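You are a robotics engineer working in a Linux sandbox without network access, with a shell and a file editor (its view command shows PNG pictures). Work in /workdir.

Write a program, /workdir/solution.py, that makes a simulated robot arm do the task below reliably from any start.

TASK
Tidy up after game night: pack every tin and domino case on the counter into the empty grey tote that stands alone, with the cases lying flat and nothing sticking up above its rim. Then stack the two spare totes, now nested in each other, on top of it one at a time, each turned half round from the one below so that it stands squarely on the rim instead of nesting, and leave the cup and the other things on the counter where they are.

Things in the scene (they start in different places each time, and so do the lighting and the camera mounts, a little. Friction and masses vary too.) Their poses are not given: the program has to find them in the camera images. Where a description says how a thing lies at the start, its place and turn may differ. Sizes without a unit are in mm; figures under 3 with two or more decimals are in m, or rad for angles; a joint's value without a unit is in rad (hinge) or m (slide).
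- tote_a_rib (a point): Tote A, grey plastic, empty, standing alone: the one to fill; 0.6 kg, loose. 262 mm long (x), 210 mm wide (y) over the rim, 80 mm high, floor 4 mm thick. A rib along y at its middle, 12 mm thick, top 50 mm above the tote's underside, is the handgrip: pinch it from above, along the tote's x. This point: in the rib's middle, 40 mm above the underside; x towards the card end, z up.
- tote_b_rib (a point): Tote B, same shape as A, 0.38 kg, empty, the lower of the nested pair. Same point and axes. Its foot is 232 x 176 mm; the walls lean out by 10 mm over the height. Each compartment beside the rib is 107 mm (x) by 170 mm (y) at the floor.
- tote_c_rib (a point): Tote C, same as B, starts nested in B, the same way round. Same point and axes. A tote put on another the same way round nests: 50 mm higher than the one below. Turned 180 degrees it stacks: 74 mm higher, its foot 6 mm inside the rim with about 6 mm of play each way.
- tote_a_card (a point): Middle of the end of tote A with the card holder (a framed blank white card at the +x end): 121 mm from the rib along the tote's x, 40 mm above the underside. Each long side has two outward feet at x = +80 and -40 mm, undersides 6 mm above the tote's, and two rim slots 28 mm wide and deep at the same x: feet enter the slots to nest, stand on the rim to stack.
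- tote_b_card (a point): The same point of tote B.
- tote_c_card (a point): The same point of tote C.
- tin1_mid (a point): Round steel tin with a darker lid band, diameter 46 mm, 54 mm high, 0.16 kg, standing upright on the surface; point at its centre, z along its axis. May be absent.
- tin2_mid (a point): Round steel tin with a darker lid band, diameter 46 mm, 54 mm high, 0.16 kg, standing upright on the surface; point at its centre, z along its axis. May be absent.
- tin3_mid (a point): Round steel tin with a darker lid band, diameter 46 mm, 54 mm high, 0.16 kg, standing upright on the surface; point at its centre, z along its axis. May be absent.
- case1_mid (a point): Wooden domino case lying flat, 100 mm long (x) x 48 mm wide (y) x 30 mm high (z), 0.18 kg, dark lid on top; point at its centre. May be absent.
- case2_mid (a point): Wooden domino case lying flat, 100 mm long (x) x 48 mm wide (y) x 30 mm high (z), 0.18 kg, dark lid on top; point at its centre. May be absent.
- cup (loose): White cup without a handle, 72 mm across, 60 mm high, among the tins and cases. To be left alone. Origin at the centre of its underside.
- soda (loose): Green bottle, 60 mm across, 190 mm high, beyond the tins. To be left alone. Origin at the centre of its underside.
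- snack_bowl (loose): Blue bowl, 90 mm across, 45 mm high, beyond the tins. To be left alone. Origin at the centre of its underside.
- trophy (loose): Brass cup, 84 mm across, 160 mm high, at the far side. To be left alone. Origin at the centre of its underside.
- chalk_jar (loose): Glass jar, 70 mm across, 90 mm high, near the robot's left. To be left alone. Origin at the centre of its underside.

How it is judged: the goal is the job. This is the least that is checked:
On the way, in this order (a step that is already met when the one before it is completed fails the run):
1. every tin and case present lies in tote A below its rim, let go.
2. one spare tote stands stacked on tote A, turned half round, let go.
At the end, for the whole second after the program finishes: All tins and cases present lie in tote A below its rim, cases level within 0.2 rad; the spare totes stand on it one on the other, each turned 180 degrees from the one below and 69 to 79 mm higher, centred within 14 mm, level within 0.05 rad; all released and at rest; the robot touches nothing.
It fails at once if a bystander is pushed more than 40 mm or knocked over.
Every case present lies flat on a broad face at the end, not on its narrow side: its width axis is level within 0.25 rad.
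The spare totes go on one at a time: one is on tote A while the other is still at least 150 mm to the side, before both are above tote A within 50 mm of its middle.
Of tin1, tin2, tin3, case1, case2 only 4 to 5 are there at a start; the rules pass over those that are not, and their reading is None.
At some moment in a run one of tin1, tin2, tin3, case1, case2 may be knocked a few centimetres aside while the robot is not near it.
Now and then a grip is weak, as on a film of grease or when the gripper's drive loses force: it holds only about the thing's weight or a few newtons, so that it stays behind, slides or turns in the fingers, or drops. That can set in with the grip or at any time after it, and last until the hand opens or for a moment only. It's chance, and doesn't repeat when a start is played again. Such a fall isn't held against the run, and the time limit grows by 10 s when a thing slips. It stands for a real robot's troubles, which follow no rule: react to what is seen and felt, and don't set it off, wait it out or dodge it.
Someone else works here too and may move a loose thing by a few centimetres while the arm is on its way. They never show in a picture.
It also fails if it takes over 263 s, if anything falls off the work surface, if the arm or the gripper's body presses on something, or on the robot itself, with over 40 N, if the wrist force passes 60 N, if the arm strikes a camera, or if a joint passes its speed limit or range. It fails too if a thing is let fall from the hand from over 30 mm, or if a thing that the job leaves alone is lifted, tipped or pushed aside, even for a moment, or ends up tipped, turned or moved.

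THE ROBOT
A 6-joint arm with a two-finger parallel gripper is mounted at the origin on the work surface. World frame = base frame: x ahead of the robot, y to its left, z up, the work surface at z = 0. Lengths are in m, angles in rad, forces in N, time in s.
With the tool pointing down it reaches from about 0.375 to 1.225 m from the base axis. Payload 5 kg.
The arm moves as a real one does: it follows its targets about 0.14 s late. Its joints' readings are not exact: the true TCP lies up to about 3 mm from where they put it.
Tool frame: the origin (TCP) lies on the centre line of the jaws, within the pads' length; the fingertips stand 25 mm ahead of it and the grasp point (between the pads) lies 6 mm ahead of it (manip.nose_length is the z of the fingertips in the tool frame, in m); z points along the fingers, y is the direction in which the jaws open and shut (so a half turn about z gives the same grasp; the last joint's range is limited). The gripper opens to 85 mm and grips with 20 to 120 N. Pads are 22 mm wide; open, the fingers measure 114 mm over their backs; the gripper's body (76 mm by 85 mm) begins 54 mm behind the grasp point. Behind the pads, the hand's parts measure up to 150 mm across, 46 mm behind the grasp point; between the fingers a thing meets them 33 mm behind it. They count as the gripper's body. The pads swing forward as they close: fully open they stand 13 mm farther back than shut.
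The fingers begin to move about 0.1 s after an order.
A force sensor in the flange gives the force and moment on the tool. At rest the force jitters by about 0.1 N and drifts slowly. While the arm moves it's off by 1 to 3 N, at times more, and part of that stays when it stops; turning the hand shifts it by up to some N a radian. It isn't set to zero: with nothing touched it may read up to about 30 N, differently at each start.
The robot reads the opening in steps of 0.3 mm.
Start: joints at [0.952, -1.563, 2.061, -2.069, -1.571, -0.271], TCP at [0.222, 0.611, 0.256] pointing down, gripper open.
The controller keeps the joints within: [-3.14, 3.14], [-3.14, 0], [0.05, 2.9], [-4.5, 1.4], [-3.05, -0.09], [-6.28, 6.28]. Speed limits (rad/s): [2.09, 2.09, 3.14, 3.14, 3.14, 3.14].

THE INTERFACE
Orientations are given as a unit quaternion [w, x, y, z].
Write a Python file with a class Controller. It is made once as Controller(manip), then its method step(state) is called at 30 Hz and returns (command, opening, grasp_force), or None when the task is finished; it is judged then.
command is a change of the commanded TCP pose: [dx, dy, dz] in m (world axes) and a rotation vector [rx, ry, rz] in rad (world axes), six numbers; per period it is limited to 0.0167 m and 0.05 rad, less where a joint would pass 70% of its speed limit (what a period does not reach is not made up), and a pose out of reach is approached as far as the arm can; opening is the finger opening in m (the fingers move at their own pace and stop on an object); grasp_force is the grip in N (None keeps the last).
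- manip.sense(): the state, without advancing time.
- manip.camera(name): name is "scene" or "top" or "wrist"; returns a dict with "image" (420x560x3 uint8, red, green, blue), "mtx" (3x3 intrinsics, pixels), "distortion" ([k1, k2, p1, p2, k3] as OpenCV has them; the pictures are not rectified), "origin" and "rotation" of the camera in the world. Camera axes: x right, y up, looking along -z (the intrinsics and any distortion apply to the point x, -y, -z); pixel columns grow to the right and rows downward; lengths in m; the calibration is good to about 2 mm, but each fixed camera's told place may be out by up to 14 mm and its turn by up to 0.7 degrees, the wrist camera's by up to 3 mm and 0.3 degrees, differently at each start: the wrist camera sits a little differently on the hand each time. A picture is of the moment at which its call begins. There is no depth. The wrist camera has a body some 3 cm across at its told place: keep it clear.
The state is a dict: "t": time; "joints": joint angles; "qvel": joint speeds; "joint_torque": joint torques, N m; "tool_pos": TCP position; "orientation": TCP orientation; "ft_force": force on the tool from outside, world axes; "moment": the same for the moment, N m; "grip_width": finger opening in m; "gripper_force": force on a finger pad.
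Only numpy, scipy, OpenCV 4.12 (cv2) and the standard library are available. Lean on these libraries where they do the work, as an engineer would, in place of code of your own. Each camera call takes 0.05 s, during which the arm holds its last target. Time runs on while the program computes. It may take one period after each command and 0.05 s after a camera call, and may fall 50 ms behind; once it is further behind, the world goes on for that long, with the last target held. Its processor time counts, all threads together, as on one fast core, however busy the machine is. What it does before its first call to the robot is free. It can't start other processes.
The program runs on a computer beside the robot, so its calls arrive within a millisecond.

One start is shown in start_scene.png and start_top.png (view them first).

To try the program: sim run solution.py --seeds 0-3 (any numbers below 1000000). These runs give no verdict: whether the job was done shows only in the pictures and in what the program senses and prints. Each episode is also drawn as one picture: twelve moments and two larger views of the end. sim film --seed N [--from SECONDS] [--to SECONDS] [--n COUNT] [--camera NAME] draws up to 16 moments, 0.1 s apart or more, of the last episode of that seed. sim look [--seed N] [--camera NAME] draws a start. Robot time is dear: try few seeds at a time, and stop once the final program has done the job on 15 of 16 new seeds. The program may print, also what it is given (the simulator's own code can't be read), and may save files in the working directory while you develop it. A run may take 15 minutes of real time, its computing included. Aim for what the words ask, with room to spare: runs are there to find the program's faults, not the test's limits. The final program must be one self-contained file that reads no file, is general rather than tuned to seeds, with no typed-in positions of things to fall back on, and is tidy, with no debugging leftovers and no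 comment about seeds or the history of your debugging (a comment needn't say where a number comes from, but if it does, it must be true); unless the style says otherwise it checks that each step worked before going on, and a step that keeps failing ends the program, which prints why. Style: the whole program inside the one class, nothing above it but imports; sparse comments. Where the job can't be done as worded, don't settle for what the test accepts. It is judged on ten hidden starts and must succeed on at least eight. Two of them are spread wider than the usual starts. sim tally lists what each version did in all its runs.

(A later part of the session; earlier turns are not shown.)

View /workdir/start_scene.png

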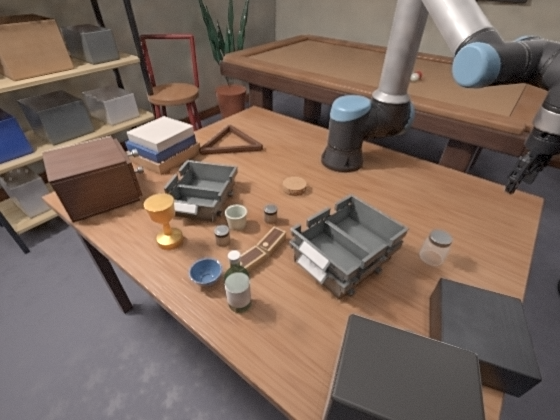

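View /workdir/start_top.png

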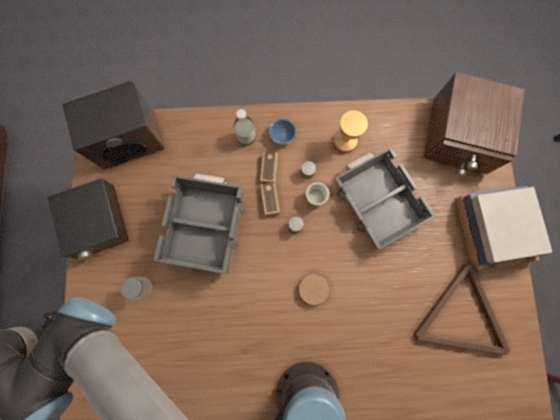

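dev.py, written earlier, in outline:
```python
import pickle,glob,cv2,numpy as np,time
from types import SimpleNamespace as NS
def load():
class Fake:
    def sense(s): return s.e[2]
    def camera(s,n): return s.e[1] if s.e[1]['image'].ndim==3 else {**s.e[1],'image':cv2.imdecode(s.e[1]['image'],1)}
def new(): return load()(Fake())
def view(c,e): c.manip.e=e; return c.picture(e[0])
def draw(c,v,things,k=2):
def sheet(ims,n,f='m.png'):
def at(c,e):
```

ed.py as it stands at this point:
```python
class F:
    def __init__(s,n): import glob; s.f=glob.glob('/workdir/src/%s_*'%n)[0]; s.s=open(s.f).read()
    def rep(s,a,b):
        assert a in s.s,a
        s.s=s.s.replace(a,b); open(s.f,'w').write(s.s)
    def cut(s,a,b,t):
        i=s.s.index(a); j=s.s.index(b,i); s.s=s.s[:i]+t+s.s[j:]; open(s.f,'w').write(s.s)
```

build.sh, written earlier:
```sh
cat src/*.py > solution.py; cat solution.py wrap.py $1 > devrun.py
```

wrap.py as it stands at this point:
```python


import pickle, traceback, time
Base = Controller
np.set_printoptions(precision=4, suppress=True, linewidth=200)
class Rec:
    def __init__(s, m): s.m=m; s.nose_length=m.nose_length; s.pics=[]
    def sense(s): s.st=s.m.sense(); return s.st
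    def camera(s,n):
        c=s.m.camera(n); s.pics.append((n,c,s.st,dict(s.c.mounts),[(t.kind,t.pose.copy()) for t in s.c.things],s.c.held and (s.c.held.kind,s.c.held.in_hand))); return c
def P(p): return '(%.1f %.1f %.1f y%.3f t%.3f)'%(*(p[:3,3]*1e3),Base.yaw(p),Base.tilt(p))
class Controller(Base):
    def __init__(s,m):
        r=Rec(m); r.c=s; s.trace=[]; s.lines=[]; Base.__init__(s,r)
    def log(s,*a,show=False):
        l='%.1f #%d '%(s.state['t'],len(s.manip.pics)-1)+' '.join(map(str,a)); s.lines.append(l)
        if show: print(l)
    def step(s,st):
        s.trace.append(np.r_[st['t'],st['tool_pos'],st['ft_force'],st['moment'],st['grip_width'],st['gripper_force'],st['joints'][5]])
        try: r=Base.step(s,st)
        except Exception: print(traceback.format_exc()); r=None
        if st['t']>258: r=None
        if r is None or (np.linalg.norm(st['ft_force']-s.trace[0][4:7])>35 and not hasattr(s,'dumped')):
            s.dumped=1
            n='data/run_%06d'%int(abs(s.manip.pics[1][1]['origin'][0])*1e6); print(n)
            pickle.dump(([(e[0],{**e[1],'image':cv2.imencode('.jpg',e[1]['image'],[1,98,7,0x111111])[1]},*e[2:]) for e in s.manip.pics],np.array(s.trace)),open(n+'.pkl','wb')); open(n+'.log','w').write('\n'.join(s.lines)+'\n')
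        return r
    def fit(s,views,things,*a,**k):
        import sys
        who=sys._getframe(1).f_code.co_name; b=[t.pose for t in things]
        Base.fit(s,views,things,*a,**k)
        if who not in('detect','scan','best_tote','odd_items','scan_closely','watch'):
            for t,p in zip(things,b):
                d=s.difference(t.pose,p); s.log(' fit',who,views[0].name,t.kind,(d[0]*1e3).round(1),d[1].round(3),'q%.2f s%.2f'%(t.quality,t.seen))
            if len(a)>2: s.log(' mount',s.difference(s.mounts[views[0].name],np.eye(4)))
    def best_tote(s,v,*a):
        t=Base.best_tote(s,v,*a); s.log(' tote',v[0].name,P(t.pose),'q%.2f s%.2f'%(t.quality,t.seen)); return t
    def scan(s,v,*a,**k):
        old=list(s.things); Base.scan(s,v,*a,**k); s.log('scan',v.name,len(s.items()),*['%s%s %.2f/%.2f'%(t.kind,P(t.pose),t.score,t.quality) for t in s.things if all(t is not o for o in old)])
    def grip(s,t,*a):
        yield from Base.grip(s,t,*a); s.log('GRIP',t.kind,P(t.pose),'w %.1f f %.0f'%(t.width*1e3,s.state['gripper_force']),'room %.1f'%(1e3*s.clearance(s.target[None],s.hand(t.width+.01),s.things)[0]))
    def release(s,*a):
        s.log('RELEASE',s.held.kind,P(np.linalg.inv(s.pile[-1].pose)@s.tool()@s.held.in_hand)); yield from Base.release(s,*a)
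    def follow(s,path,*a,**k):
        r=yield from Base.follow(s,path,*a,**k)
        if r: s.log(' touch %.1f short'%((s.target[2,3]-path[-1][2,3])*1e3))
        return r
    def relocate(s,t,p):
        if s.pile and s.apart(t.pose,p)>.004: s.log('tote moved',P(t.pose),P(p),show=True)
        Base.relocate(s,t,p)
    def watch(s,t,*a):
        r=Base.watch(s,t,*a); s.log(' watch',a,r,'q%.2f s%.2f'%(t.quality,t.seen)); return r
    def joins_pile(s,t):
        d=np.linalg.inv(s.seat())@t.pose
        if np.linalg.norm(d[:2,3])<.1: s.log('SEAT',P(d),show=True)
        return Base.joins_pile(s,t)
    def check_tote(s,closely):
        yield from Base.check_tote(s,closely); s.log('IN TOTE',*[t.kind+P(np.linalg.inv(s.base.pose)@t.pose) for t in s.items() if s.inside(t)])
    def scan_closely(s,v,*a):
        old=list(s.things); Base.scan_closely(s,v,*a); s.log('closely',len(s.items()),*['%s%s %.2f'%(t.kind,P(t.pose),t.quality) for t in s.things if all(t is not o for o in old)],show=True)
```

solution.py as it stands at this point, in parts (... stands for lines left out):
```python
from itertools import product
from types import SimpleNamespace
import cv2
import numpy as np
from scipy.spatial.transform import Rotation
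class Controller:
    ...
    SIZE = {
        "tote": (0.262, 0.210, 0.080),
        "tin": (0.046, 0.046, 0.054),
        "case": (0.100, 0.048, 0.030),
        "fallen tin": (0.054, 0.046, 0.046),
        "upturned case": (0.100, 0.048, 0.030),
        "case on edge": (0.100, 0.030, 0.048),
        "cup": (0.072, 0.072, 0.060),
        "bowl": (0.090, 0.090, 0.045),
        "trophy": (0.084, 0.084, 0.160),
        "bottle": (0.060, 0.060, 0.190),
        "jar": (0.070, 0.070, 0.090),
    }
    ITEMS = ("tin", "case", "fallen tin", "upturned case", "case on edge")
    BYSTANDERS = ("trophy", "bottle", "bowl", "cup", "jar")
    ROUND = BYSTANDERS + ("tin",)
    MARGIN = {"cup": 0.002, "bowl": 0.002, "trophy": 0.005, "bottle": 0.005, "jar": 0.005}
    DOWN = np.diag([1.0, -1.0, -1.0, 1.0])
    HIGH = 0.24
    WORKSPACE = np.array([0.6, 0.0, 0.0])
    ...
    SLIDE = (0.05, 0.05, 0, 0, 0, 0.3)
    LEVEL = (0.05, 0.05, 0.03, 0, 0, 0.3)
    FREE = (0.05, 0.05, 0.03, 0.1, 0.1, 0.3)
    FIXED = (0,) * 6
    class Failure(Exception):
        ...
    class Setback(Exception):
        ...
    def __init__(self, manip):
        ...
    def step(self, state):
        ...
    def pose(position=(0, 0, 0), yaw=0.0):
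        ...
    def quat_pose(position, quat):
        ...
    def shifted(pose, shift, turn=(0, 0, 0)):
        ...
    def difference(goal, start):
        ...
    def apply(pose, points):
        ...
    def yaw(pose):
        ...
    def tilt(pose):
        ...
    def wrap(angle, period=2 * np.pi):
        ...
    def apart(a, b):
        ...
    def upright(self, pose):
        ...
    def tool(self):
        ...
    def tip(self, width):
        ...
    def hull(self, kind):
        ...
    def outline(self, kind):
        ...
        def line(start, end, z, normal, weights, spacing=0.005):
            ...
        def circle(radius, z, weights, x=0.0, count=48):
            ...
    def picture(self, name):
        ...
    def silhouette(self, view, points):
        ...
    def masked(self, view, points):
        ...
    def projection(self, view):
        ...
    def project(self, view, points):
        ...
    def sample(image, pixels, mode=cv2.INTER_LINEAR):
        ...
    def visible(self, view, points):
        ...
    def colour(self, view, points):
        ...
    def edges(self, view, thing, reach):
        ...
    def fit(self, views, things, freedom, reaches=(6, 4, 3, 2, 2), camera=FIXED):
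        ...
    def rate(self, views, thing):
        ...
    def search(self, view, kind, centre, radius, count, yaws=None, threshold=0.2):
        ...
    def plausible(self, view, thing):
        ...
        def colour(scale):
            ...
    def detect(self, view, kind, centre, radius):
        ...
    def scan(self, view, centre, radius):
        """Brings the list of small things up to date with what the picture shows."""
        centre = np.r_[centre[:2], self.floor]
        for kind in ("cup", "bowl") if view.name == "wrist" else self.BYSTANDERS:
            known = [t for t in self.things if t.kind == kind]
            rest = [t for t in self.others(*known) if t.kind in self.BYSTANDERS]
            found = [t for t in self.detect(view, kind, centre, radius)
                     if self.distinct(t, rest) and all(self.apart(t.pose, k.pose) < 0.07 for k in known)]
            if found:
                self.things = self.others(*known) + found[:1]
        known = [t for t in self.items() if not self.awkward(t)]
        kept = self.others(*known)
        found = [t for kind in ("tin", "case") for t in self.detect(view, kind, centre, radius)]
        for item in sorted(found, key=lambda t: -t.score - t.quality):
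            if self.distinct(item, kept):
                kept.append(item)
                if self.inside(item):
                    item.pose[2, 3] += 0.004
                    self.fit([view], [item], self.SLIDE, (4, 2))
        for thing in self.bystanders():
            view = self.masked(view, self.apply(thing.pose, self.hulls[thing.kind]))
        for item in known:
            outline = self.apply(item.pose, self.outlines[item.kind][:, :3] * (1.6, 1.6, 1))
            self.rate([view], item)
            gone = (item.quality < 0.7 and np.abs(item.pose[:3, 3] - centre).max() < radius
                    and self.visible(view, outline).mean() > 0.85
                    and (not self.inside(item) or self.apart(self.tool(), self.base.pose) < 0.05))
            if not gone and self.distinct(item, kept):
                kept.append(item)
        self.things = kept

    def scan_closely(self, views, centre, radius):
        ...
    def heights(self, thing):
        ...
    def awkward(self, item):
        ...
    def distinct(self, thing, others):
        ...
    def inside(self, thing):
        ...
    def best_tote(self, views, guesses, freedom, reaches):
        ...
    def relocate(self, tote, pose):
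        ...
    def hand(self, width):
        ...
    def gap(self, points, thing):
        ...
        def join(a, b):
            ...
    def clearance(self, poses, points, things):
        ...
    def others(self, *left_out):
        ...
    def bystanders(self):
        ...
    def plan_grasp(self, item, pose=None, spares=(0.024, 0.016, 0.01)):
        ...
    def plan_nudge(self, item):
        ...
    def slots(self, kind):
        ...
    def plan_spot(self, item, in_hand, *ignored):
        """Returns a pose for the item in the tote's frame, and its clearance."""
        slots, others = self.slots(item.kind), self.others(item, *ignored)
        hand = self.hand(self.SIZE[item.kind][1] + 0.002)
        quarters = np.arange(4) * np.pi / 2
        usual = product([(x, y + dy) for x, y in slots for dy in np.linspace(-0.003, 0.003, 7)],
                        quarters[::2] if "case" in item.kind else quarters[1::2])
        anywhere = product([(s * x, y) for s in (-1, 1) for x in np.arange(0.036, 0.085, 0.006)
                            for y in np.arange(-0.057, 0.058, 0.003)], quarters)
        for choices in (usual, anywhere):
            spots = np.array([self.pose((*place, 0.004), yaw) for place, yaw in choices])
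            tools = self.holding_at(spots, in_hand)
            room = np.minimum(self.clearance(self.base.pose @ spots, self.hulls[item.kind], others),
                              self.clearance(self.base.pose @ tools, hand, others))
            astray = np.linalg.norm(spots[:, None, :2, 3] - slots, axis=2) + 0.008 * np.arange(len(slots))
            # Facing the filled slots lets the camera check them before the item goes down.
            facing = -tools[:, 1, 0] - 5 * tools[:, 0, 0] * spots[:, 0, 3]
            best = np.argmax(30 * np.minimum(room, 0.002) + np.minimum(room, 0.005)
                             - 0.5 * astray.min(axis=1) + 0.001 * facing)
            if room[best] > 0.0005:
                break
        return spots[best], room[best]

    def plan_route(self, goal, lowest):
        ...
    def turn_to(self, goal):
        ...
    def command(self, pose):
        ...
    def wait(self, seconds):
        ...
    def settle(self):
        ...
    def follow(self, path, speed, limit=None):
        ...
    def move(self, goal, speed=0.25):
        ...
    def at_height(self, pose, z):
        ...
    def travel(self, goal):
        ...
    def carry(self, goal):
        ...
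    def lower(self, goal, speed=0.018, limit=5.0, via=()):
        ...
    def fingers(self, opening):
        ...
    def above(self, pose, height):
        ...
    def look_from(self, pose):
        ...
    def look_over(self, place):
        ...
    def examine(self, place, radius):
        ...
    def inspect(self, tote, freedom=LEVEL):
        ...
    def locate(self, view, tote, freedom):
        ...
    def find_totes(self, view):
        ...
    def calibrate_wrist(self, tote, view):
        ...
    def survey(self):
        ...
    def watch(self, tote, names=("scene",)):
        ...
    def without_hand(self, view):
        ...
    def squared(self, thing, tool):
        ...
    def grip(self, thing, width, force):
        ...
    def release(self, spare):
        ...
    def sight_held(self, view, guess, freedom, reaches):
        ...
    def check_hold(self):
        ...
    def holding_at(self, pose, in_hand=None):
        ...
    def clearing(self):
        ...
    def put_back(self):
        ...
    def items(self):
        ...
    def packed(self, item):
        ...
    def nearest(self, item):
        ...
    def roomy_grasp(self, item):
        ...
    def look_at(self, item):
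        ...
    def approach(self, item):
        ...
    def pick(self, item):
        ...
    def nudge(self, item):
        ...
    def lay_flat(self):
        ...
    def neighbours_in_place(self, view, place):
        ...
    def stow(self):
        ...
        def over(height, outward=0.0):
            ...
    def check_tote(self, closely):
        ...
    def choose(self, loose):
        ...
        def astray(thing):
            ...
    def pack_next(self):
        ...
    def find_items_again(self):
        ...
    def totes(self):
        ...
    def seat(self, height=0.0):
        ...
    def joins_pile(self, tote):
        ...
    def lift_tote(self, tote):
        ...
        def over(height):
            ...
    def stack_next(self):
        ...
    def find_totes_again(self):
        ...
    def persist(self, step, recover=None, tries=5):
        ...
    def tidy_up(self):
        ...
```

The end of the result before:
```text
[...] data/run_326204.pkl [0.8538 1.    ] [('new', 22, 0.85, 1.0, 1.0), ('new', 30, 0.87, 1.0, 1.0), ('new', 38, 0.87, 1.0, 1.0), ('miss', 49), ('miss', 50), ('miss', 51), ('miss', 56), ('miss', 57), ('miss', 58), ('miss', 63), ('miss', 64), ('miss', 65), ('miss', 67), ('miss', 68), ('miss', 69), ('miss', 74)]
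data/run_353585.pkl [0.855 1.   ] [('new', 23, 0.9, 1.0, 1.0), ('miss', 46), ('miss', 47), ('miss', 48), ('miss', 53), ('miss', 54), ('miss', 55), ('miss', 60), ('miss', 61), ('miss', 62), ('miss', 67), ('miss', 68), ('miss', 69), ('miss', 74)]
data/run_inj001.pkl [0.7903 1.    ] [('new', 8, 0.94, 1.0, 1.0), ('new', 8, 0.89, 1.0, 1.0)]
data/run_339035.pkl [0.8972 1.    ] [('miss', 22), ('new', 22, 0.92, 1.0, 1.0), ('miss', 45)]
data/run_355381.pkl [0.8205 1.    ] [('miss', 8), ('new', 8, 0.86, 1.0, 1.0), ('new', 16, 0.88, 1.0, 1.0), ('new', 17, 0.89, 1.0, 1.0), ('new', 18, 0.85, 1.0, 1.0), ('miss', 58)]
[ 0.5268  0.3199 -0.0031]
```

```bash
cd /workdir; sed -i 's/(0.82 if/(0.85 if/' src/b_vision.py; rm data/run_3*; sh build.sh; time sim run devrun.py --seeds 12-17
```

```text
seed 12: ran (178.42 s, 2.14 s of it while the program computed)
  peaks (forces smoothed over 0.04 s; joint_speed as a share of its limit): {'wrist_N': 13.16, 'joint_speed': 0.45}; upsets: ['tin2 knocked at 14.6 s']
  printed:
    150.5 #53 SEAT (-2.4 0.2 -0.4 y0.001 t0.003)
    176.9 #60 SEAT (2.1 -1.6 -0.2 y0.000 t0.008)
    Done: everything is packed and both spare totes are stacked.
    data/run_338977
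seed 13: ran (161.0 s, 2.53 s of it while the program computed)
  peaks (forces smoothed over 0.04 s; joint_speed as a share of its limit): {'wrist_N': 17.8, 'joint_speed': 0.49}; upsets: ['tin1 was moved 32 mm at 19.6 s', 'tin1 knocked at 46.8 s']
  printed:
    132.0 #46 SEAT (-1.2 1.0 -0.3 y-0.001 t0.006)
    159.5 #53 SEAT (1.9 -1.0 0.1 y-0.000 t0.007)
    Done: everything is packed and both spare totes are stacked.
    data/run_357776
seed 14: ran (159.02 s, 2.18 s of it while the program computed)
  peaks (forces smoothed over 0.04 s; joint_speed as a share of its limit): {'wrist_N': 16.17, 'joint_speed': 0.42}; upsets: ['case2 knocked at 53.8 s']
  printed:
    Trying again at 63 s: the tin slipped out of the fingers.
    131.0 #50 SEAT (-0.1 2.8 -0.4 y0.002 t0.006)
    157.5 #57 SEAT (1.1 -2.3 -0.1 y-0.001 t0.004)
    Done: everything is packed and both spare totes are stacked.
    data/run_353585
seed 15: ran (168.47 s, 2.15 s of it while the program computed)
  peaks (forces smoothed over 0.04 s; joint_speed as a share of its limit): {'wrist_N': 14.9, 'joint_speed': 0.57}; upsets: ['case1 knocked at 35.7 s']
  printed:
    143.0 #53 SEAT (-0.7 1.3 -0.3 y0.000 t0.004)
    167.0 #60 SEAT (0.4 -1.8 0.9 y0.000 t0.013)
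    Done: everything is packed and both spare totes are stacked.
    data/run_335413
seed 16: ran (174.74 s, 2.09 s of it while the program computed)
  peaks (forces smoothed over 0.04 s; joint_speed as a share of its limit): {'wrist_N': 14.28, 'joint_speed': 0.61}; upsets: ['tin1 was moved 20 mm at 17.9 s']
  printed:
    148.1 #53 SEAT (-1.3 1.6 -0.8 y0.002 t0.003)
    173.2 #60 SEAT (1.9 -1.2 0.6 y-0.000 t0.003)
    Done: everything is packed and both spare totes are stacked.
    data/run_328647
seed 17: ran (156.62 s, 2.38 s of it while the program computed)
  peaks (forces smoothed over 0.04 s; joint_speed as a share of its limit): {'wrist_N': 16.67, 'joint_speed': 0.57}; upsets: ['case1 knocked at 38.8 s']
  printed:
    130.6 #46 SEAT (-0.1 1.9 0.5 y-0.001 t0.004)
    155.1 #53 SEAT (0.1 -0.9 0.1 y-0.001 t0.005)
    Done: everything is packed and both spare totes are stacked.
    data/run_357015
seed 12 drawn, picture: /workdir/pics/film_35_12.png
seed 13 drawn, picture: /workdir/pics/film_35_13.png
seed 14 drawn, picture: /workdir/pics/film_35_14.png
seed 15 drawn, picture: /workdir/pics/film_35_15.png
seed 16 drawn, picture: /workdir/pics/film_35_16.png
seed 17 drawn, picture: /workdir/pics/film_35_17.png
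6 run

real	6m49.958s
user	0m0.038s
sys	0m0.013s
```

```bash
cd /workdir; cat > ends.py <<'E'
from dev import *
import sys
sheet([cv2.resize(cv2.imread(f)[675:],None,fx=.75,fy=.75,interpolation=cv2.INTER_AREA) for f in sys.argv[1:]],2)
E
python3 ends.py pics/film_35_*.png; for f in data/run_3*.log; do grep "IN TOTE" $f | tail -1 | cut -c1-230; done; grep -h "watch" data/*.log | sed 's/.*watch//' | sort -t q -k2 | head -8; cat solution.py | sed -n '/# Looking around/,$p'
```

View /workdir/m.png

```text
123.7 #46 IN TOTE case(59.6 33.9 3.7 y-3.141 t0.000) tin(-54.6 -57.9 3.7 y0.131 t0.000) tin(-54.1 54.1 3.7 y0.131 t0.000) tin(-54.2 -0.9 3.7 y0.131 t0.000) case(59.7 -32.1 3.7 y3.141 t0.000)
116.7 #46 IN TOTE tin(55.4 53.9 4.4 y0.349 t0.000) tin(56.0 -54.8 4.4 y0.349 t0.000) tin(55.5 -0.1 4.4 y0.349 t0.000) case(-59.7 33.5 4.4 y3.119 t0.000) case(-55.3 -33.1 4.4 y0.003 t0.000)
126.0 #46 IN TOTE tin(-54.7 54.1 4.1 y0.322 t0.000) tin(-54.5 -0.9 4.1 y0.322 t0.000) tin(-54.4 -58.6 4.1 y0.322 t0.000) case(59.9 33.3 4.1 y3.131 t0.000) case(61.0 -32.4 4.1 y3.134 t0.000)
103.6 #42 IN TOTE tin(54.7 -54.6 4.0 y-0.323 t0.000) tin(54.5 54.4 4.0 y-0.323 t0.000) case(-61.5 -5.2 4.0 y0.051 t0.000) tin(54.6 0.1 4.0 y-0.323 t0.000)
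100.4 #38 IN TOTE tin(55.3 -54.1 4.5 y0.100 t0.000) tin(54.2 -0.9 4.5 y0.100 t0.000) case(-63.1 -32.8 4.5 y-0.001 t0.000) case(-60.6 33.8 4.5 y-3.129 t0.000)
105.0 #38 IN TOTE tin(-52.8 -55.3 3.0 y0.267 t0.000) tin(-54.1 54.2 3.0 y0.267 t0.000) case(60.2 -33.4 3.0 y3.140 t0.000) tin(-52.7 0.1 3.0 y0.267 t0.000)
 () False q0.45 s0.38
 () False q0.56 s0.36
 () False q0.62 s0.21
 () False q0.67 s0.49
 () False q0.67 s0.87
 () False q0.72 s0.37
 () False q0.72 s0.85
 () False q0.74 s0.85
    # Looking around

    def above(self, pose, height):
        """The handier of the two tool poses over a tote that have the jaws across its rib."""
        yaw = self.yaw(self.target) + 0.4 * self.state["joints"][5]
        yaw += self.wrap(self.yaw(pose) + np.pi / 2 - yaw, np.pi)
        return self.pose(pose[:3, 3] + (0, 0, height), yaw) @ self.DOWN

    def look_from(self, pose):
        if self.target[2, 3] < self.HIGH:
            yield from self.follow([self.at_height(self.target, self.HIGH)], 0.35)
        self.opening = 0.085
        yield from self.travel(pose)
        return self.picture("wrist")

    def look_over(self, place):
        """Scans the counter round a place with the wrist camera."""
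        yaw = self.yaw(self.target) + 0.4 * self.state["joints"][5]
        view = yield from self.look_from(self.pose((*place[:2], 0.37), yaw) @ self.DOWN @ self.pose((0.04, 0, 0)))
        self.scan(view, place, 0.26)

    def examine(self, place, radius):
        first = self.above(self.at_height(place, self.floor), 0.3)
        views = []
        for offset in ((-0.01, 0, 0), (-0.05, 0.03, 0), (-0.05, -0.03, 0)):
            views.append((yield from self.look_from(first @ self.pose(offset))))
        self.scan_closely(views, place[:3, 3], radius)

    def inspect(self, tote, freedom=LEVEL):
        view = yield from self.look_from(self.above(tote.pose, 0.35))
        self.locate(view, tote, freedom)
        return view

    def locate(self, view, tote, freedom):
        for rises in ((0,), (0, -0.012, 0.012, -0.025, 0.025)):
            guesses = [t.pose for z in rises for t in self.search(view, "tote", tote.pose[:3, 3] + (0, 0, z), 0.09, 2)]
            found = self.best_tote([view], guesses + [tote.pose], freedom, (12, 8, 5, 3, 2, 2))
            if found.quality > 0.78:
                break
        if found.quality < 0.55:
            raise self.Setback("a tote cannot be made out")
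        self.relocate(tote, found.pose)

    def find_totes(self, view):
        found = []
        for tote in self.search(view, "tote", self.WORKSPACE + (0, 0, 0.025), 0.55, 6):
            tote = self.best_tote([view], [tote.pose], self.LEVEL, (4, 3, 2, 2))
            if tote.quality > 0.58 and all(self.apart(tote.pose, t.pose) > 0.1 for t in found):
                found.append(tote)
        return found

    def calibrate_wrist(self, tote, view):
        """Views of one tote from three sides give the error of the camera's mount."""
        views = [view]
        quarter = np.copysign(np.pi / 2, self.state["joints"][5])
        for drop in (0.08, 0.02):
            yield from self.move(self.shifted(self.target, (0, 0, -drop), (0, 0, quarter)))
            views.append(self.picture("wrist"))
        self.fit(views, [tote], self.LEVEL, (14, 10, 8, 6, 4, 3, 2, 2), (0.002, 0.002, 0.0005) + (0.003,) * 3)
        if tote.quality < 0.68 or np.linalg.norm(self.mounts["wrist"][:3, 3]) > 0.008:
            raise self.Setback("the wrist camera's views of a tote disagree")

    def survey(self):
        self.mounts = {name: np.eye(4) for name in self.mounts}
        self.things, self.pile = [], []
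        if self.apart(self.target, self.home) > 0.01:
            yield from self.travel(self.home)
        self.lens = (np.linalg.inv(self.tool()) @ self.picture("wrist").told)[:3, 3]
        totes = sorted(self.find_totes(self.picture("top"))[:2], key=lambda t: self.apart(t.pose, self.home))
        if len(totes) < 2:
            raise self.Setback("the lone tote and the nested pair are not both in sight")
        self.things = list(totes)
        view = yield from self.inspect(totes[1])
        yield from self.calibrate_wrist(totes[1], view)
        yield from self.inspect(totes[0])
        self.base, spare = sorted(totes, key=lambda t: t.pose[2, 3])
        if abs(spare.pose[2, 3] - self.base.pose[2, 3] - 0.05) > 0.012:
            raise self.Setback("the totes' heights do not fit a lone one and a nested pair")
        self.floor = self.base.pose[2, 3]
        yield from self.travel(self.home)
        for name in ("scene", "top"):
            view = self.picture(name)
            self.fit([view], totes, self.FIXED, (9, 7, 5, 4, 3, 2, 2), (0.008,) * 3 + (0.007,) * 3)
            if min(t.quality for t in totes) < 0.6:
                raise self.Setback(f"the {name} camera disagrees with the wrist camera")
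        self.pile = [self.base]
        self.case_side = np.sign(self.base.pose[:2, 0] @ (spare.pose - self.base.pose)[:2, 3]) or 1
        self.scan(view, self.WORKSPACE, 0.55)
        middle = np.mean([t.pose[:3, 3] for t in self.items()] or [self.WORKSPACE], axis=0)
        yield from self.look_over(middle)
        kinds = [t.kind for t in self.items()]
        self.count = max(4, min(3, kinds.count("tin")) + min(2, kinds.count("case")))
        places = [t.pose[:3, 3] for t in self.items()]
        self.clearings = [(a + b) / 2 for a, b in product(places, repeat=2)]

    def watch(self, tote, names=("scene",)):
        """Follows a tote with the fixed cameras; returns True if it has been moved."""
        views = [self.without_hand(self.picture(name)) for name in names]
        turns = self.yaw(tote.pose) + np.radians(np.arange(-24, 25, 4))
        guesses = self.search(views[0], "tote", tote.pose[:3, 3], 0.07, 3, turns, threshold=0.05)
        for guess in guesses:
            self.fit(views, [guess], self.SLIDE, (3, 2, 2))
        self.rate(views, tote)
        best = max([tote, *guesses], key=lambda t: t.quality)
        moved = (best.quality > max(0.5, tote.quality + 0.12) and best.seen > 0.2
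                 and (len(views) > 1 or self.apart(best.pose, tote.pose) > 0.009))
        if moved:
            self.relocate(tote, best.pose)
        return moved

    def without_hand(self, view):
        view = self.masked(view, self.apply(self.tool(), self.hand(self.state["grip_width"])))
        wrist = np.array(list(product((-0.05, 0.05), (-0.05, 0.05), (-0.1, -0.35))))
        view = self.masked(view, self.apply(self.tool(), wrist))
        if self.held:
            view = self.masked(view, self.apply(self.tool() @ self.held.in_hand, self.hulls[self.held.kind]))
        return view

    # Gripping

    def squared(self, thing, tool):
        """The thing's pose in the tool frame once the jaws have centred and aligned it."""
        in_hand = np.linalg.inv(tool) @ thing.pose
        z = in_hand[:3, 2] * (1, 0, 1) / np.hypot(in_hand[0, 2], in_hand[2, 2])
        pinched = np.array([0, np.copysign(1, in_hand[1, 0 if thing.kind == "tote" else 1]), 0])
        y = np.cross(z, pinched) if thing.kind == "tote" else pinched
        in_hand[:3] = np.c_[np.cross(y, z), y, z, in_hand[:3, 3] * (1, 0, 1)]
        return in_hand

    def grip(self, thing, width, force):
        self.grip_force = force
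        opening = self.opening
        for _ in range(3):
            yield from self.fingers(0.0)
            if abs(self.state["grip_width"] - width) < 0.005 and self.state["gripper_force"] > force / 2:
                break
            yield from self.fingers(opening)
        else:
            raise self.Setback(f"the fingers get no firm hold of the {thing.kind}")
        thing.in_hand = self.squared(thing, self.tool())
        thing.width = self.state["grip_width"]
        thing.origin = self.upright(self.tool() @ thing.in_hand)
        self.held, self.things = thing, self.others(thing)

    def release(self, spare):
        thing, self.held = self.held, None
        thing.pose = self.upright(self.tool() @ thing.in_hand)
        if thing.kind != "tote":
            thing.pose[2, 3] = self.floor + 0.004 * self.inside(thing)
        self.things.append(thing)
        yield from self.fingers(thing.width + spare)
        yield from self.follow([self.target @ self.pose((0, 0, -0.025))], 0.1)

    def sight_held(self, view, guess, freedom, reaches):
        item = SimpleNamespace(kind=self.held.kind, pose=self.tool() @ guess)
        self.fit([view], [item], freedom, reaches)
        return np.linalg.inv(self.tool()) @ item.pose, item.quality

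    def check_hold(self):
        """Notes how far the item has slid down in the fingers, and whether it still hangs straight."""
        item = self.held
        view = self.picture("wrist")
        freedom = (0.001, 0.001, 0.01, 0.1, 0.1, 0) if "case" in item.kind else (0, 0, 0.03, 0, 0, 0)
        sight, quality = self.sight_held(view, item.sight, freedom, (30, 20, 12, 8, 5, 4))
        shift, turn = self.difference(sight, item.sight)
        item.sag = np.clip(shift[2] + 0.05 * np.linalg.norm(turn), 0, 0.025)
        item.straight = quality > item.sharpness - 0.45 and np.linalg.norm(turn) < 0.15
        return self.masked(view, self.apply(self.tool() @ sight, self.hulls[item.kind] * 1.08))

    def holding_at(self, pose, in_hand=None):
        """The tool pose that brings the held thing to a pose."""
        return pose @ np.linalg.inv(self.held.in_hand if in_hand is None else in_hand)

    def clearing(self):
        """The roomiest pose for the held item on the part of the counter where the items lay."""
        poses = np.array([self.pose(p, yaw) for p in self.clearings for yaw in np.arange(8) * np.pi / 4])
        patch = np.array(list(product((-0.05, 0, 0.05), np.linspace(-0.14, 0.06, 9), (0,))))
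        return poses[self.clearance(poses, patch, self.things).argmax()]

    def put_back(self):
        thing = self.held
        elsewhere = thing.kind in self.ITEMS and (self.inside(thing) or self.awkward(thing))
        place = self.holding_at(self.clearing() if elsewhere else thing.origin)
        if self.apart(place, self.target) > 0.02:
            yield from self.carry(self.at_height(place, self.target[2, 3] + 0.02))
        yield from self.move(self.shifted(place, (0, 0, 0.05)), 0.1)
        yield from self.lower(self.shifted(place, (0, 0, -0.005)))
        yield from self.release(0.012)

    # Packing

    def items(self):
        return [t for t in self.things if t.kind in self.ITEMS]

    def packed(self, item):
        flat = "tin" in item.kind or item.kind != "case on edge" and self.tilt(item.pose) < 0.1
        return self.inside(item) and flat and self.heights(item).max() < self.floor + 0.071

    def nearest(self, item):
        same = [t for t in self.items() if ("tin" in t.kind) == ("tin" in item.kind)
                and self.apart(t.pose, item.pose) < 0.09 and self.inside(t) == self.inside(item)]
        if not same:
            raise self.Setback(f"the {item.kind} is no longer where it was")
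        return min(same, key=lambda t: self.apart(t.pose, item.pose))

    def roomy_grasp(self, item):
        """Sets the opening; returns the grasp and a pose with the fingertips just over the item."""
        grasp, self.opening, room = self.plan_grasp(item)
        if room < 0.001:
            raise self.Setback(f"the {item.kind} is hemmed in")
        depth = self.SIZE[item.kind][2] - (np.linalg.inv(item.pose) @ grasp)[2, 3]
        return grasp, self.shifted(grasp, item.pose[:3, 2] * (depth + 0.028))

    def look_at(self, item):
        if self.awkward(item):
            yield from self.examine(item.pose, 0.08)
        else:
            grasp = self.upright(self.plan_grasp(item)[0]) @ self.DOWN
            view = yield from self.look_from(self.at_height(grasp @ self.pose((-0.02, 0, 0)), self.HIGH))
            self.scan(view, item.pose[:3, 3], 0.14)
        return self.nearest(item)

    def approach(self, item):
        """Brings the hand close over an item, looking again until it is found unmoved."""
        item = yield from self.look_at(item)
        if self.plan_grasp(item)[2] < (0.001 if self.inside(item) else 0.0025):
            yield from self.nudge(item)
            item = yield from self.look_at(item)
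        for _ in range(4):
            ready = self.shifted(self.roomy_grasp(item)[1], (0, 0, 0.04))
            yield from self.travel(ready)
            if self.awkward(item):
                return item
            for tote in self.totes():
                if self.apart(tote.pose, ready) < 0.25:
                    self.watch(tote)
            self.scan(self.picture("wrist"), item.pose[:3, 3], 0.14)
            item = self.nearest(item)
            shift, turn = self.difference(self.roomy_grasp(item)[1], ready)
            if np.hypot(*shift[:2]) < 0.012 and np.linalg.norm(turn) < 0.3 and np.hypot(*turn[:2]) < 0.1:
                return item
        raise self.Setback(f"the {item.kind} keeps changing its place")

    def pick(self, item):
        item = yield from self.approach(item)
        grasp, poised = self.roomy_grasp(item)
        yield from self.follow([self.shifted(poised, (0, 0, 0.04)), poised], 0.1)
        yield from self.wait(0.15)
        if (yield from self.lower(grasp)):
            yield from self.follow([poised], 0.05)
            raise self.Setback(f"the fingers met something beside the {item.kind}")
        yield from self.grip(item, self.SIZE[item.kind][1], 40.0)
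        item.sight, item.sharpness = self.sight_held(
            self.picture("wrist"), item.in_hand, self.FREE if "case" in item.kind else self.SLIDE, (10, 8, 5, 4))
        lifted = self.holding_at(self.at_height(item.origin, self.floor + 0.104))
        if self.tilt(item.pose) > 0.05:
            yield from self.follow([self.at_height(self.target, lifted[2, 3] + 0.02)], 0.06)
        yield from self.move(lifted, 0.15)
        self.check_hold()
        if not item.straight or item.sag > 0.009:
            raise self.Setback(f"the {item.kind} is slipping in the fingers")

    def nudge(self, item):
        start, end = self.plan_nudge(item)
        self.opening = 0.0
        yield from self.travel(self.shifted(start, (0, 0, 0.07)))
        if (yield from self.lower(start)):
            raise self.Setback(f"the fingers met something behind the {item.kind}")
        yield from self.follow([end], 0.04, limit=8.0)
        shift = self.difference(self.target, start)[0]
        yield from self.follow([self.shifted(self.target, -0.15 * shift)], 0.04)
        item.pose = self.shifted(item.pose, 0.9 * shift)

    def lay_flat(self):
        """Sets a case held on edge down leaning past its balance, so that it settles on a broad face."""
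        item = self.held
        place = self.clearing()
        leaning = place @ self.shifted(np.eye(4), (0, 0, 0), (0.8, 0, 0)) @ self.pose((0, 0.015, 0))
        yield from self.carry(self.holding_at(self.shifted(place, (0, 0, 0.104))))
        yield from self.move(self.holding_at(self.shifted(leaning, (0, 0, 0.07))))
        yield from self.lower(self.holding_at(self.shifted(leaning, (0, 0, -0.004))))
        yield from self.release(0.012)
        yield from self.follow([self.target @ self.pose((0, 0, -0.03))], 0.1)
        self.things = self.others(item)
        yield from self.examine(place, 0.1)

    def neighbours_in_place(self, view, place):
        neighbours = [SimpleNamespace(kind=t.kind, pose=t.pose) for t in self.items()
                      if self.inside(t) and self.apart(t.pose, place) < 0.1]
        for neighbour in neighbours:
            before = neighbour.pose
            self.fit([view], [neighbour], (0.001, 0.001, 0, 0, 0, 0.02), (6, 4, 3))
            if neighbour.quality < 0.6 or self.apart(neighbour.pose, before) > 0.0035:
                return False
        return True

    def stow(self):
        item = self.held

        def over(height, outward=0.0):
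            offset = self.pose((np.copysign(outward, spot[0, 3]), 0, height))
            return self.holding_at(self.base.pose @ offset @ spot)

        spot, room = self.plan_spot(item, item.in_hand)
        for _ in range(4):
            yield from self.carry(over(0.102 + item.sag))
            if not self.watch(self.base):
                break
        view = self.check_hold()
        tote = SimpleNamespace(kind="tote", pose=self.base.pose)
        self.fit([view], [tote], (0.001, 0.001, 0, 0, 0, 0.005), (12, 8, 6, 4, 3))
        if tote.quality > 0.55:
            self.relocate(self.base, tote.pose)
        if tote.quality <= 0.55 or not self.neighbours_in_place(view, self.base.pose @ spot):
            middle = self.base.pose @ self.pose((spot[0, 3], 0, 0.22), self.yaw(spot))
            lookout = self.upright(self.holding_at(middle)) @ self.DOWN
            yield from self.move(lookout @ self.pose((-0.03 if "tin" in item.kind else -0.06, 0, 0)))
            view = self.check_hold()
            self.locate(view, self.base, self.LEVEL)
            self.scan(view, self.base.pose[:3, 3], 0.15)
            spot, room = self.plan_spot(item, item.in_hand)
            yield from self.carry(self.at_height(over(0), self.target[2, 3]))
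        if room < -0.001:
            raise self.Setback(f"there is no room in the tote for the {item.kind}")
        if "case" in item.kind and not item.straight:
            raise self.Setback("the case turned in the fingers")
        # The end wall leans out, so a case has more play if it enters a little towards it.
        lead = 0.0025 if "case" in item.kind else 0.0
        yield from self.move(over(0.06 + item.sag, lead), 0.12)
        if not (yield from self.lower(over(0.003 + item.sag), via=[over(0.035, lead)])):
            yield from self.follow([over(-0.005)], 0.008, limit=4.0)
        short = self.target[2, 3] - over(0)[2, 3]
        if short > 0.02 + item.sag:
            yield from self.move(over(0.115), 0.1)
            raise self.Setback(f"the {item.kind} met something on its way into the tote")
        yield from self.release(0.006)
        yield from self.check_tote(closely=short > 0.008 or self.awkward(item))

    def check_tote(self, closely):
        view = yield from self.inspect(self.base)
        self.scan(view, self.base.pose[:3, 3], 0.15)
        if closely or len(self.items()) < self.count:
            yield from self.examine(self.base.pose, 0.13)

    def choose(self, loose):
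        """The loose item that is easiest to grasp, or a packed one that lies in its way."""
        grasps = [(item, *self.plan_grasp(item)) for item in loose]
        item, grasp, _, _ = max(grasps, key=lambda g: min(g[3], 0.012) + 0.001 * (g[0].kind == "case"))
        in_hand = self.squared(item, grasp)
        if item.kind == "case on edge" or self.plan_spot(item, in_hand)[1] > 0.0005:
            return item

        def astray(thing):
            place = (np.linalg.inv(self.base.pose) @ thing.pose)[:2, 3]
            return np.linalg.norm(self.slots(thing.kind) - place, axis=1).min()

        for other in sorted(filter(self.packed, self.items()), key=astray, reverse=True):
            if self.plan_grasp(other)[2] > 0.001 and self.plan_spot(item, in_hand, other)[1] > 0.0005:
                return other
        return item

    def pack_next(self):
        """Packs one item; returns False when none is left."""
        if all(map(self.packed, self.items())) and len(self.items()) < 5:
            yield from self.travel(self.home)
            self.scan(self.picture("top"), self.WORKSPACE, 0.55)
        loose = [t for t in self.items() if not self.packed(t)]
        before = len(self.items()) - len(loose)
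        if not loose and before < self.count:
            raise self.Setback("a tin or case cannot be found")
        if not loose:
            return False
        item = self.choose(loose)
        in_the_way = self.packed(item)
        yield from self.pick(item)
        if self.held.kind == "case on edge":
            yield from self.lay_flat()
            raise self.Setback("a case had to be laid flat first")
        yield from self.stow()
        if in_the_way:
            raise self.Setback(f"a {item.kind} in the tote had to be moved to make room")
        if sum(map(self.packed, self.items())) <= before:
            raise self.Setback("the item is not seen lying in the tote")
        return True

    def find_items_again(self):
        last, self.dropped = self.dropped, None
        place = self.pose(self.target[:3, 3], self.yaw(self.target) + np.pi / 2)
        if len(self.items()) < self.count and self.apart(place, self.base.pose) > 0.16:
            yield from self.look_over(place[:3, 3])
        if len(self.items()) < self.count or self.apart(place, self.base.pose) < 0.16:
            yield from self.check_tote(closely=last is not None)
        middle = self.pose(np.mean(self.clearings, axis=0))
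        for centre in (place, middle):
            if len(self.items()) < self.count:
                yield from self.examine(centre, 0.22)

    # Stacking

    def totes(self):
        return [t for t in self.things if t.kind == "tote"]

    def seat(self, height=0.0):
        return self.pile[-1].pose @ self.pose((0, 0, 0.074 + height), np.pi)

    def joins_pile(self, tote):
        shift, turn = self.difference(tote.pose, self.seat())
        aside, rise, tilt = np.hypot(*shift[:2]), abs(shift[2]), self.tilt(tote.pose)
        centred = aside < 0.0065 and rise < 0.0035 and tilt < 0.035
        sunk_in = aside < 0.012 and rise < 0.0014 and tilt < 0.018
        if abs(turn[2]) > 0.06 or not (centred or sunk_in):
            return False
        tote.pose = self.upright(tote.pose)
        self.pile.append(tote)
        return True

    def lift_tote(self, tote):
        if self.tilt(tote.pose) < 0.025:
            tote.pose = self.upright(tote.pose)
        turn = self.wrap(self.yaw(self.target) - self.yaw(tote.pose))

        def over(height):
            return tote.pose @ self.pose((0, 0, height), np.copysign(np.pi / 2, turn)) @ self.DOWN

        self.opening = 0.05
        yield from self.move(over(0.115) @ self.pose((0.03, 0, 0)))
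        close = SimpleNamespace(kind="tote", pose=tote.pose)
        self.fit([self.picture("wrist")], [close], (0.001, 0.001, 0.001, 0, 0, 0.005), (10, 6, 4))
        if self.watch(tote) or close.quality < 0.45:
            raise self.Setback("the spare tote is no longer where it was")
        tote.pose = close.pose
        yield from self.move(over(0.08), 0.1)
        if (yield from self.lower(over(0.04))):
            raise self.Setback("the fingers met something beside the rib")
        yield from self.grip(tote, 0.012, 80.0)
        if len(self.totes()) < 2:
            self.things.append(SimpleNamespace(kind="tote", pose=self.shifted(tote.pose, (0, 0, -0.05))))
        clear = max(self.seat(0.04)[2, 3], tote.pose[2, 3] + 0.04 + 0.15 * self.tilt(tote.pose))
        lifted = self.holding_at(self.at_height(tote.origin, clear))
        yield from self.follow([self.shifted(self.target, (0, 0, 0.035))], 0.05)
        yield from self.move(lifted, 0.15)

    def stack_next(self):
        tote = max((t for t in self.others(*self.pile) if t.kind == "tote"), key=lambda t: t.pose[2, 3])
        yield from self.inspect(tote, self.FREE)
        if self.joins_pile(tote):
            return
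        yield from self.lift_tote(tote)
        start, below = self.target, self.pile[-1]
        self.watch(below, ("top", "scene"))
        believed = below.pose
        yield from self.carry(self.holding_at(self.seat(0.04)))
        if self.watch(below):
            # The load hides most of the pile, so back off to measure it properly.
            self.relocate(below, believed)
            yield from self.carry(start)
            self.watch(below, ("top", "scene"))
            yield from self.carry(self.holding_at(self.seat(0.04)))
        if not (yield from self.lower(self.holding_at(self.seat(0.008)))):
            yield from self.lower(self.holding_at(self.seat(-0.008)), 0.008, 8.0)
        yield from self.release(0.03)
        yield from self.inspect(tote, self.FREE)
        if not self.joins_pile(tote):
            raise self.Setback("the tote does not stand squarely on the one below")

    def find_totes_again(self):
        tote = self.dropped
        if tote is None:
            return
        view = yield from self.look_from(self.above(self.at_height(tote.pose, self.pile[-1].pose[2, 3]), 0.44))
        guesses = [t.pose for z in np.arange(0, self.seat(0.03)[2, 3], 0.025)
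                   for t in self.search(view, "tote", (*tote.pose[:2, 3], self.floor + z), 0.2, 3)]
        guesses = [g for g in guesses if all(np.linalg.norm((g - t.pose)[:3, 3] * (1, 1, 0.6)) > 0.022
                                             for t in self.totes())]
        found = self.best_tote([view], guesses + [tote.pose], self.FREE, (14, 12, 10, 8, 6, 4, 3, 2))
        if found.quality < 0.5:
            raise self.Setback("the dropped tote is not found standing open side up")
        self.things.append(found)
        self.dropped = None

    # The job

    def persist(self, step, recover=None, tries=5):
        for attempt in range(tries):
            try:
                if self.held:
                    yield from self.put_back()
                if attempt and recover:
                    yield from recover()
                return (yield from step())
            except self.Setback as setback:
                if attempt == tries - 1:
                    raise self.Failure(setback) from None
                print(f"Trying again at {self.state['t']:.0f} s: {setback}.")

    def tidy_up(self):
        yield from self.persist(self.survey, tries=3)
        while (yield from self.persist(self.pack_next, self.find_items_again)):
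            pass
        while len(self.pile) < 3:
            yield from self.persist(self.stack_next, self.find_totes_again)
```

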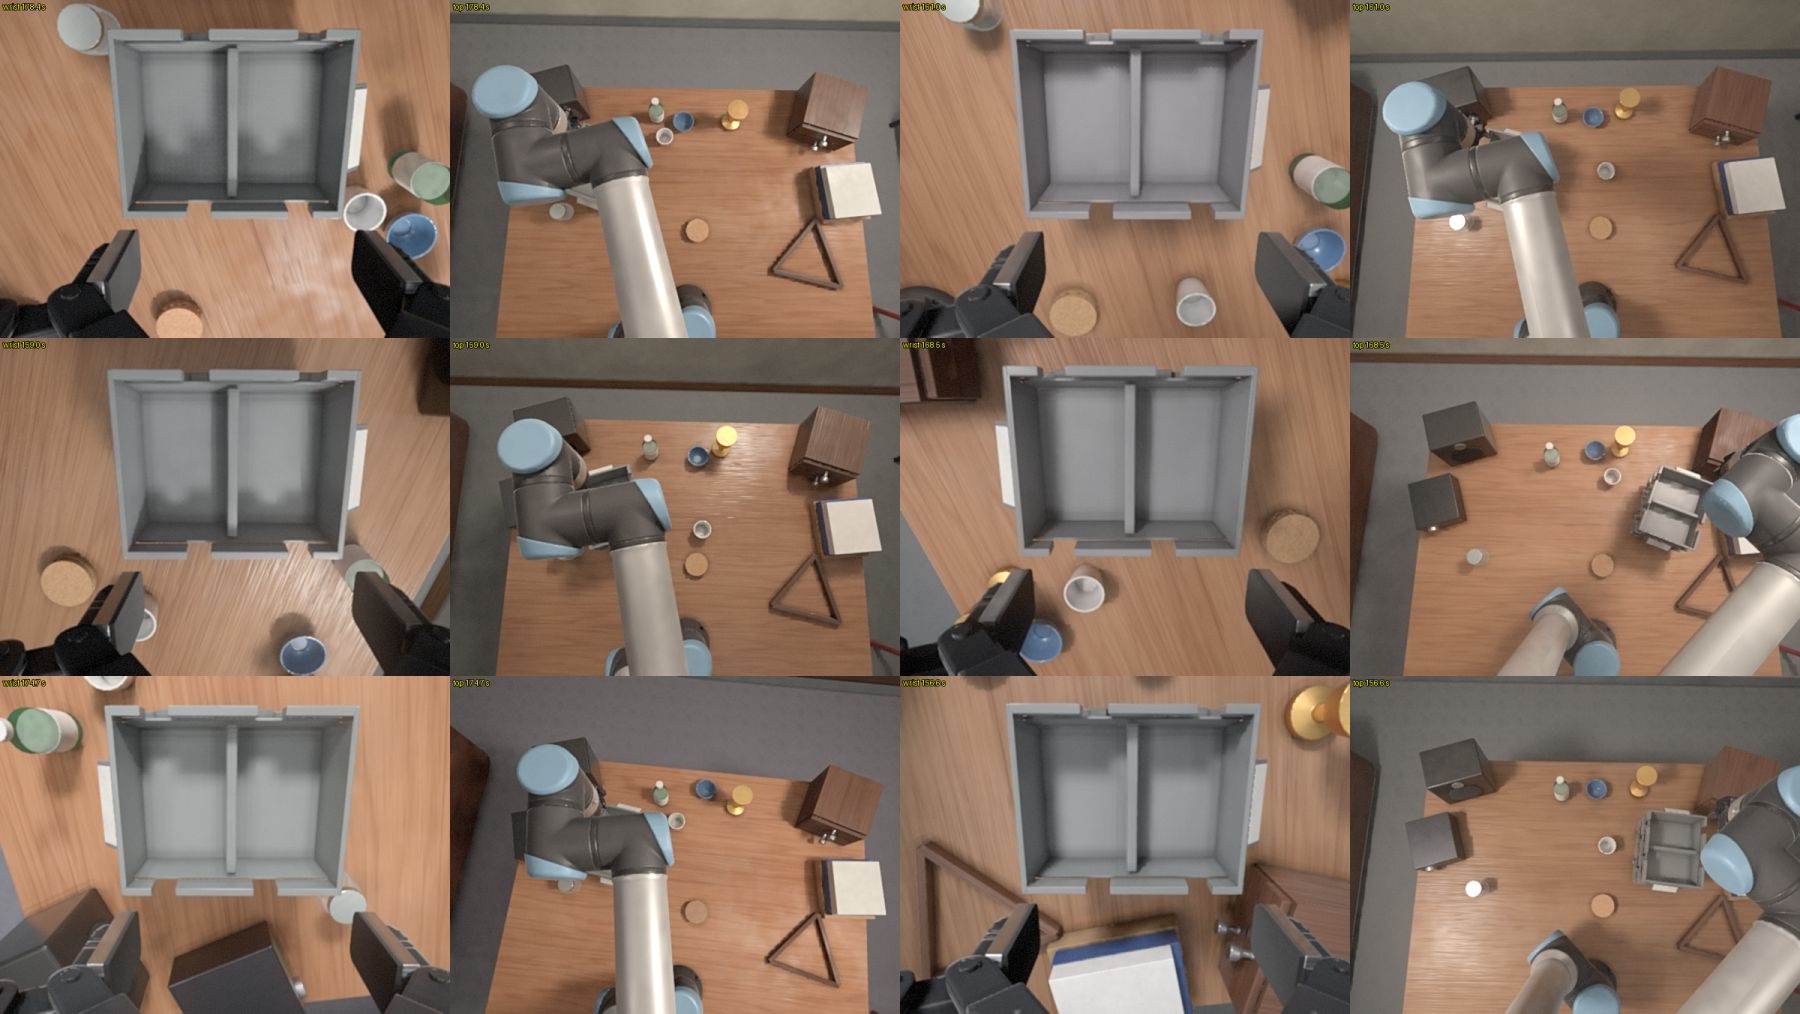

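```bash
cd /workdir; python3 - <<'E'
from ed import F
f=F('c')
f.cut("            # Facing the filled","            best = np.argmax(30",'''            # The camera faces the nearest packed item, to check it, or else the tote's middle.
            towards = -0.5 * spots[:, :2, 3]
            for thing in others:
                offset = (np.linalg.inv(self.base.pose) @ thing.pose)[:2, 3] - spots[:, :2, 3]
                towards += offset * (thing.kind in self.ITEMS) * (np.linalg.norm(offset, axis=1) < 0.08)[:, None]
            facing = np.sum(towards * tools[:, :2, 0], axis=1)
''')
f.rep("+ 0.001 * facing)","+ 0.03 * facing)")
f.rep("The camera faces the nearest packed item, to check it, or else the tote's middle.","The camera should face the tote's middle and the neighbours it has to check.")
f=F('d')
f.cut("        found = []\n        for tote in self.search","        return found",'''        guesses = [t.pose for z in (0, 0.025, 0.05) for t in self.search(view, "tote", self.WORKSPACE + (0, 0, z), 0.55, 5)]
        fitted = [self.best_tote([view], [guess], self.LEVEL, (4, 3, 2, 2)) for guess in guesses]
        found = []
        for tote in sorted(fitted, key=lambda t: -t.quality):
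            if tote.quality > 0.55 and all(self.apart(tote.pose, t.pose) > 0.2 for t in found):
                found.append(tote)
''')
f.rep("guesses = [t.pose for z in (0, 0.025, 0.05) for t","guesses = [t.pose for z in (0, 0.025, 0.05)\n                   for t")
f.cut('        for name in ("scene", "top"):',"        self.pile = [self.base]",'''        view = self.picture("top")
        self.calibrate_fixed(self.picture("scene"), totes)
        self.calibrate_fixed(view, totes)
''')
f.rep("    def survey(self):",'''    def calibrate_fixed(self, view, totes):
        """Aligns a fixed camera with the totes as the wrist camera has measured them."""
        results = []
        for reach in (6, 9, 13):
            self.mounts[view.name] = np.eye(4)
            self.fit([view], totes, self.FIXED, (reach, reach, 7, 5, 4, 3, 2, 2), (0.008,) * 3 + (0.007,) * 3)
            results.append((min(t.quality for t in totes), self.mounts[view.name]))
        quality, self.mounts[view.name] = max(results, key=lambda result: result[0])
        if quality < 0.55:
            raise self.Setback(f"the {view.name} camera disagrees with the wrist camera")

    def survey(self):''')
f=F('b')
f.rep('''        for kind in ("cup", "bowl") if view.name == "wrist" else self.BYSTANDERS:
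            known = [t for t in self.things if t.kind == kind]
''','''        for kind in self.BYSTANDERS:
            known = [t for t in self.things if t.kind == kind]
            if view.name == "wrist" and kind not in ("cup", "bowl") and (known or radius < 0.2):
                continue
''')
s=open('wrap.py').read()
s=s.replace("'scan_closely','watch'","'scan_closely','watch'")+'''    def survey(s):
        yield from Base.survey(s); print('count',s.count,len(s.items()),'bystanders',len(s.bystanders()))
'''
open('wrap.py','w').write(s)
E
cat > t8.py <<'E'
from dev import *
rng=np.random.default_rng(0); R={}
for f in glob.glob('data/run_3*.pkl'):
    L,_=pickle.load(open(f,'rb')); c=new()
    for i,e in enumerate(L):
        if e[0]!='scene' or i<9 or not e[5]: continue
        at(c,e); top=max((t for t in c.totes() if c.inside(t)),key=lambda t:t.pose[2,3]); true=top.pose
        two=L[i-1][0]=='top'; pic=type(c).picture
        def picture(n): c.manip.e=L[i-1] if n=='top' else e; return pic(c,n)
        c.picture=picture
        for k in range(3):
            a=rng.uniform(0,6.3); d=rng.uniform(.015,.04); top.pose=c.shifted(true,(d*np.cos(a),d*np.sin(a),0),(0,0,rng.uniform(-.15,.15)))
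            m=c.watch(top,('top','scene') if two else ('scene',)); R.setdefault((e[5][0]=='tote',two),[]).append((m,c.apart(top.pose,true)*1e3))
        del c.picture
for k,v in R.items(): v=np.array(v); print(k,len(v),v[:,0].mean(),np.percentile(v[:,1],(50,90,100)))
E
python3 t8.py
cat > inj3.py <<'E'
Logged=Controller
class Controller(Logged):
    n=0
    def lift_tote(s,t):
        yield from Logged.lift_tote(s,t); s.n+=1
        if s.n==1: t.in_hand=t.in_hand@s.pose((0.004,0.013,0))
    def command(s,p):
        if s.n==3 and s.held and s.apart(s.target,s.base.pose)<.36: s.opening=.011+.006; s.held.width=1 if s.state['grip_width']>.014 else s.held.width
        yield from Logged.command(s,p)
E
sh build.sh inj3.py; cp devrun.py devinj.py; sh build.sh; sim run devinj.py --seeds 17
```

```text
(False, False) 81 1.0 [0.8634 3.3199 3.6172]
(True, True) 36 0.75 [ 0.8986 29.5415 36.9121]
(True, False) 36 1.0 [1.6632 3.8184 7.3093]
seed 17: ran (212.22 s, 8.44 s of it while the program computed)
  peaks (forces smoothed over 0.04 s; joint_speed as a share of its limit): {'wrist_N': 17.64, 'joint_speed': 0.59}; upsets: ['case1 knocked at 38.8 s']
  printed:
    count 4 4 bystanders 5
    132.4 #46 tote moved (521.3 -273.0 78.0 y3.041 t0.000) (526.4 -260.7 68.7 y3.042 t0.113)
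    132.4 #46 SEAT (-4.4 -12.3 -4.2 y0.000 t0.113)
    Trying again at 132 s: the tote does not stand squarely on the one below.
    133.3 #47 SEAT (-4.2 -12.7 -3.6 y0.000 t0.109)
    151.8 #53 SEAT (-0.3 1.1 0.4 y-0.003 t0.009)
    Trying again at 165 s: the tote slipped out of the fingers.
    Trying again at 177 s: the tote slipped out of the fingers.
    Trying again at 188 s: the tote slipped out of the fingers.
    Trying again at 199 s: the tote slipped out of the fingers.
    Giving up: the tote slipped out of the fingers.
    data/run_357015
seed 17 drawn, picture: /workdir/pics/film_36_17.png
1 run
```

```bash
cd /workdir; python3 - <<'E'
from ed import F
f=F('d')
f.rep('''self.search(views[0], "tote", tote.pose[:3, 3], 0.07, 3, turns, threshold=0.05)''','''[t for view in views
                   for t in self.search(view, "tote", tote.pose[:3, 3], 0.07, 3, turns, threshold=0.05)]''')
E
sed -i "s/R.setdefault/(m or k or print(f,i,top.quality,top.seen,c.apart(c.tool(),true))); R.setdefault/" t8.py; python3 t8.py
```

```text
data/run_328647.pkl 51 0.2903225806451613 0.1987179487179487 9.242807980092926e-05
data/run_335413.pkl 51 0.3225806451612903 0.26495726495726496 4.572923028834568e-05
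data/run_353585.pkl 48 0.05555555555555555 0.038461538461538464 3.5644692613528494e-05
(False, False) 81 1.0 [0.8634 3.3199 3.6172]
(True, True) 39 0.7692307692307693 [ 1.0509 29.6402 36.9121]
(True, False) 36 1.0 [1.6632 3.0853 7.3093]
```

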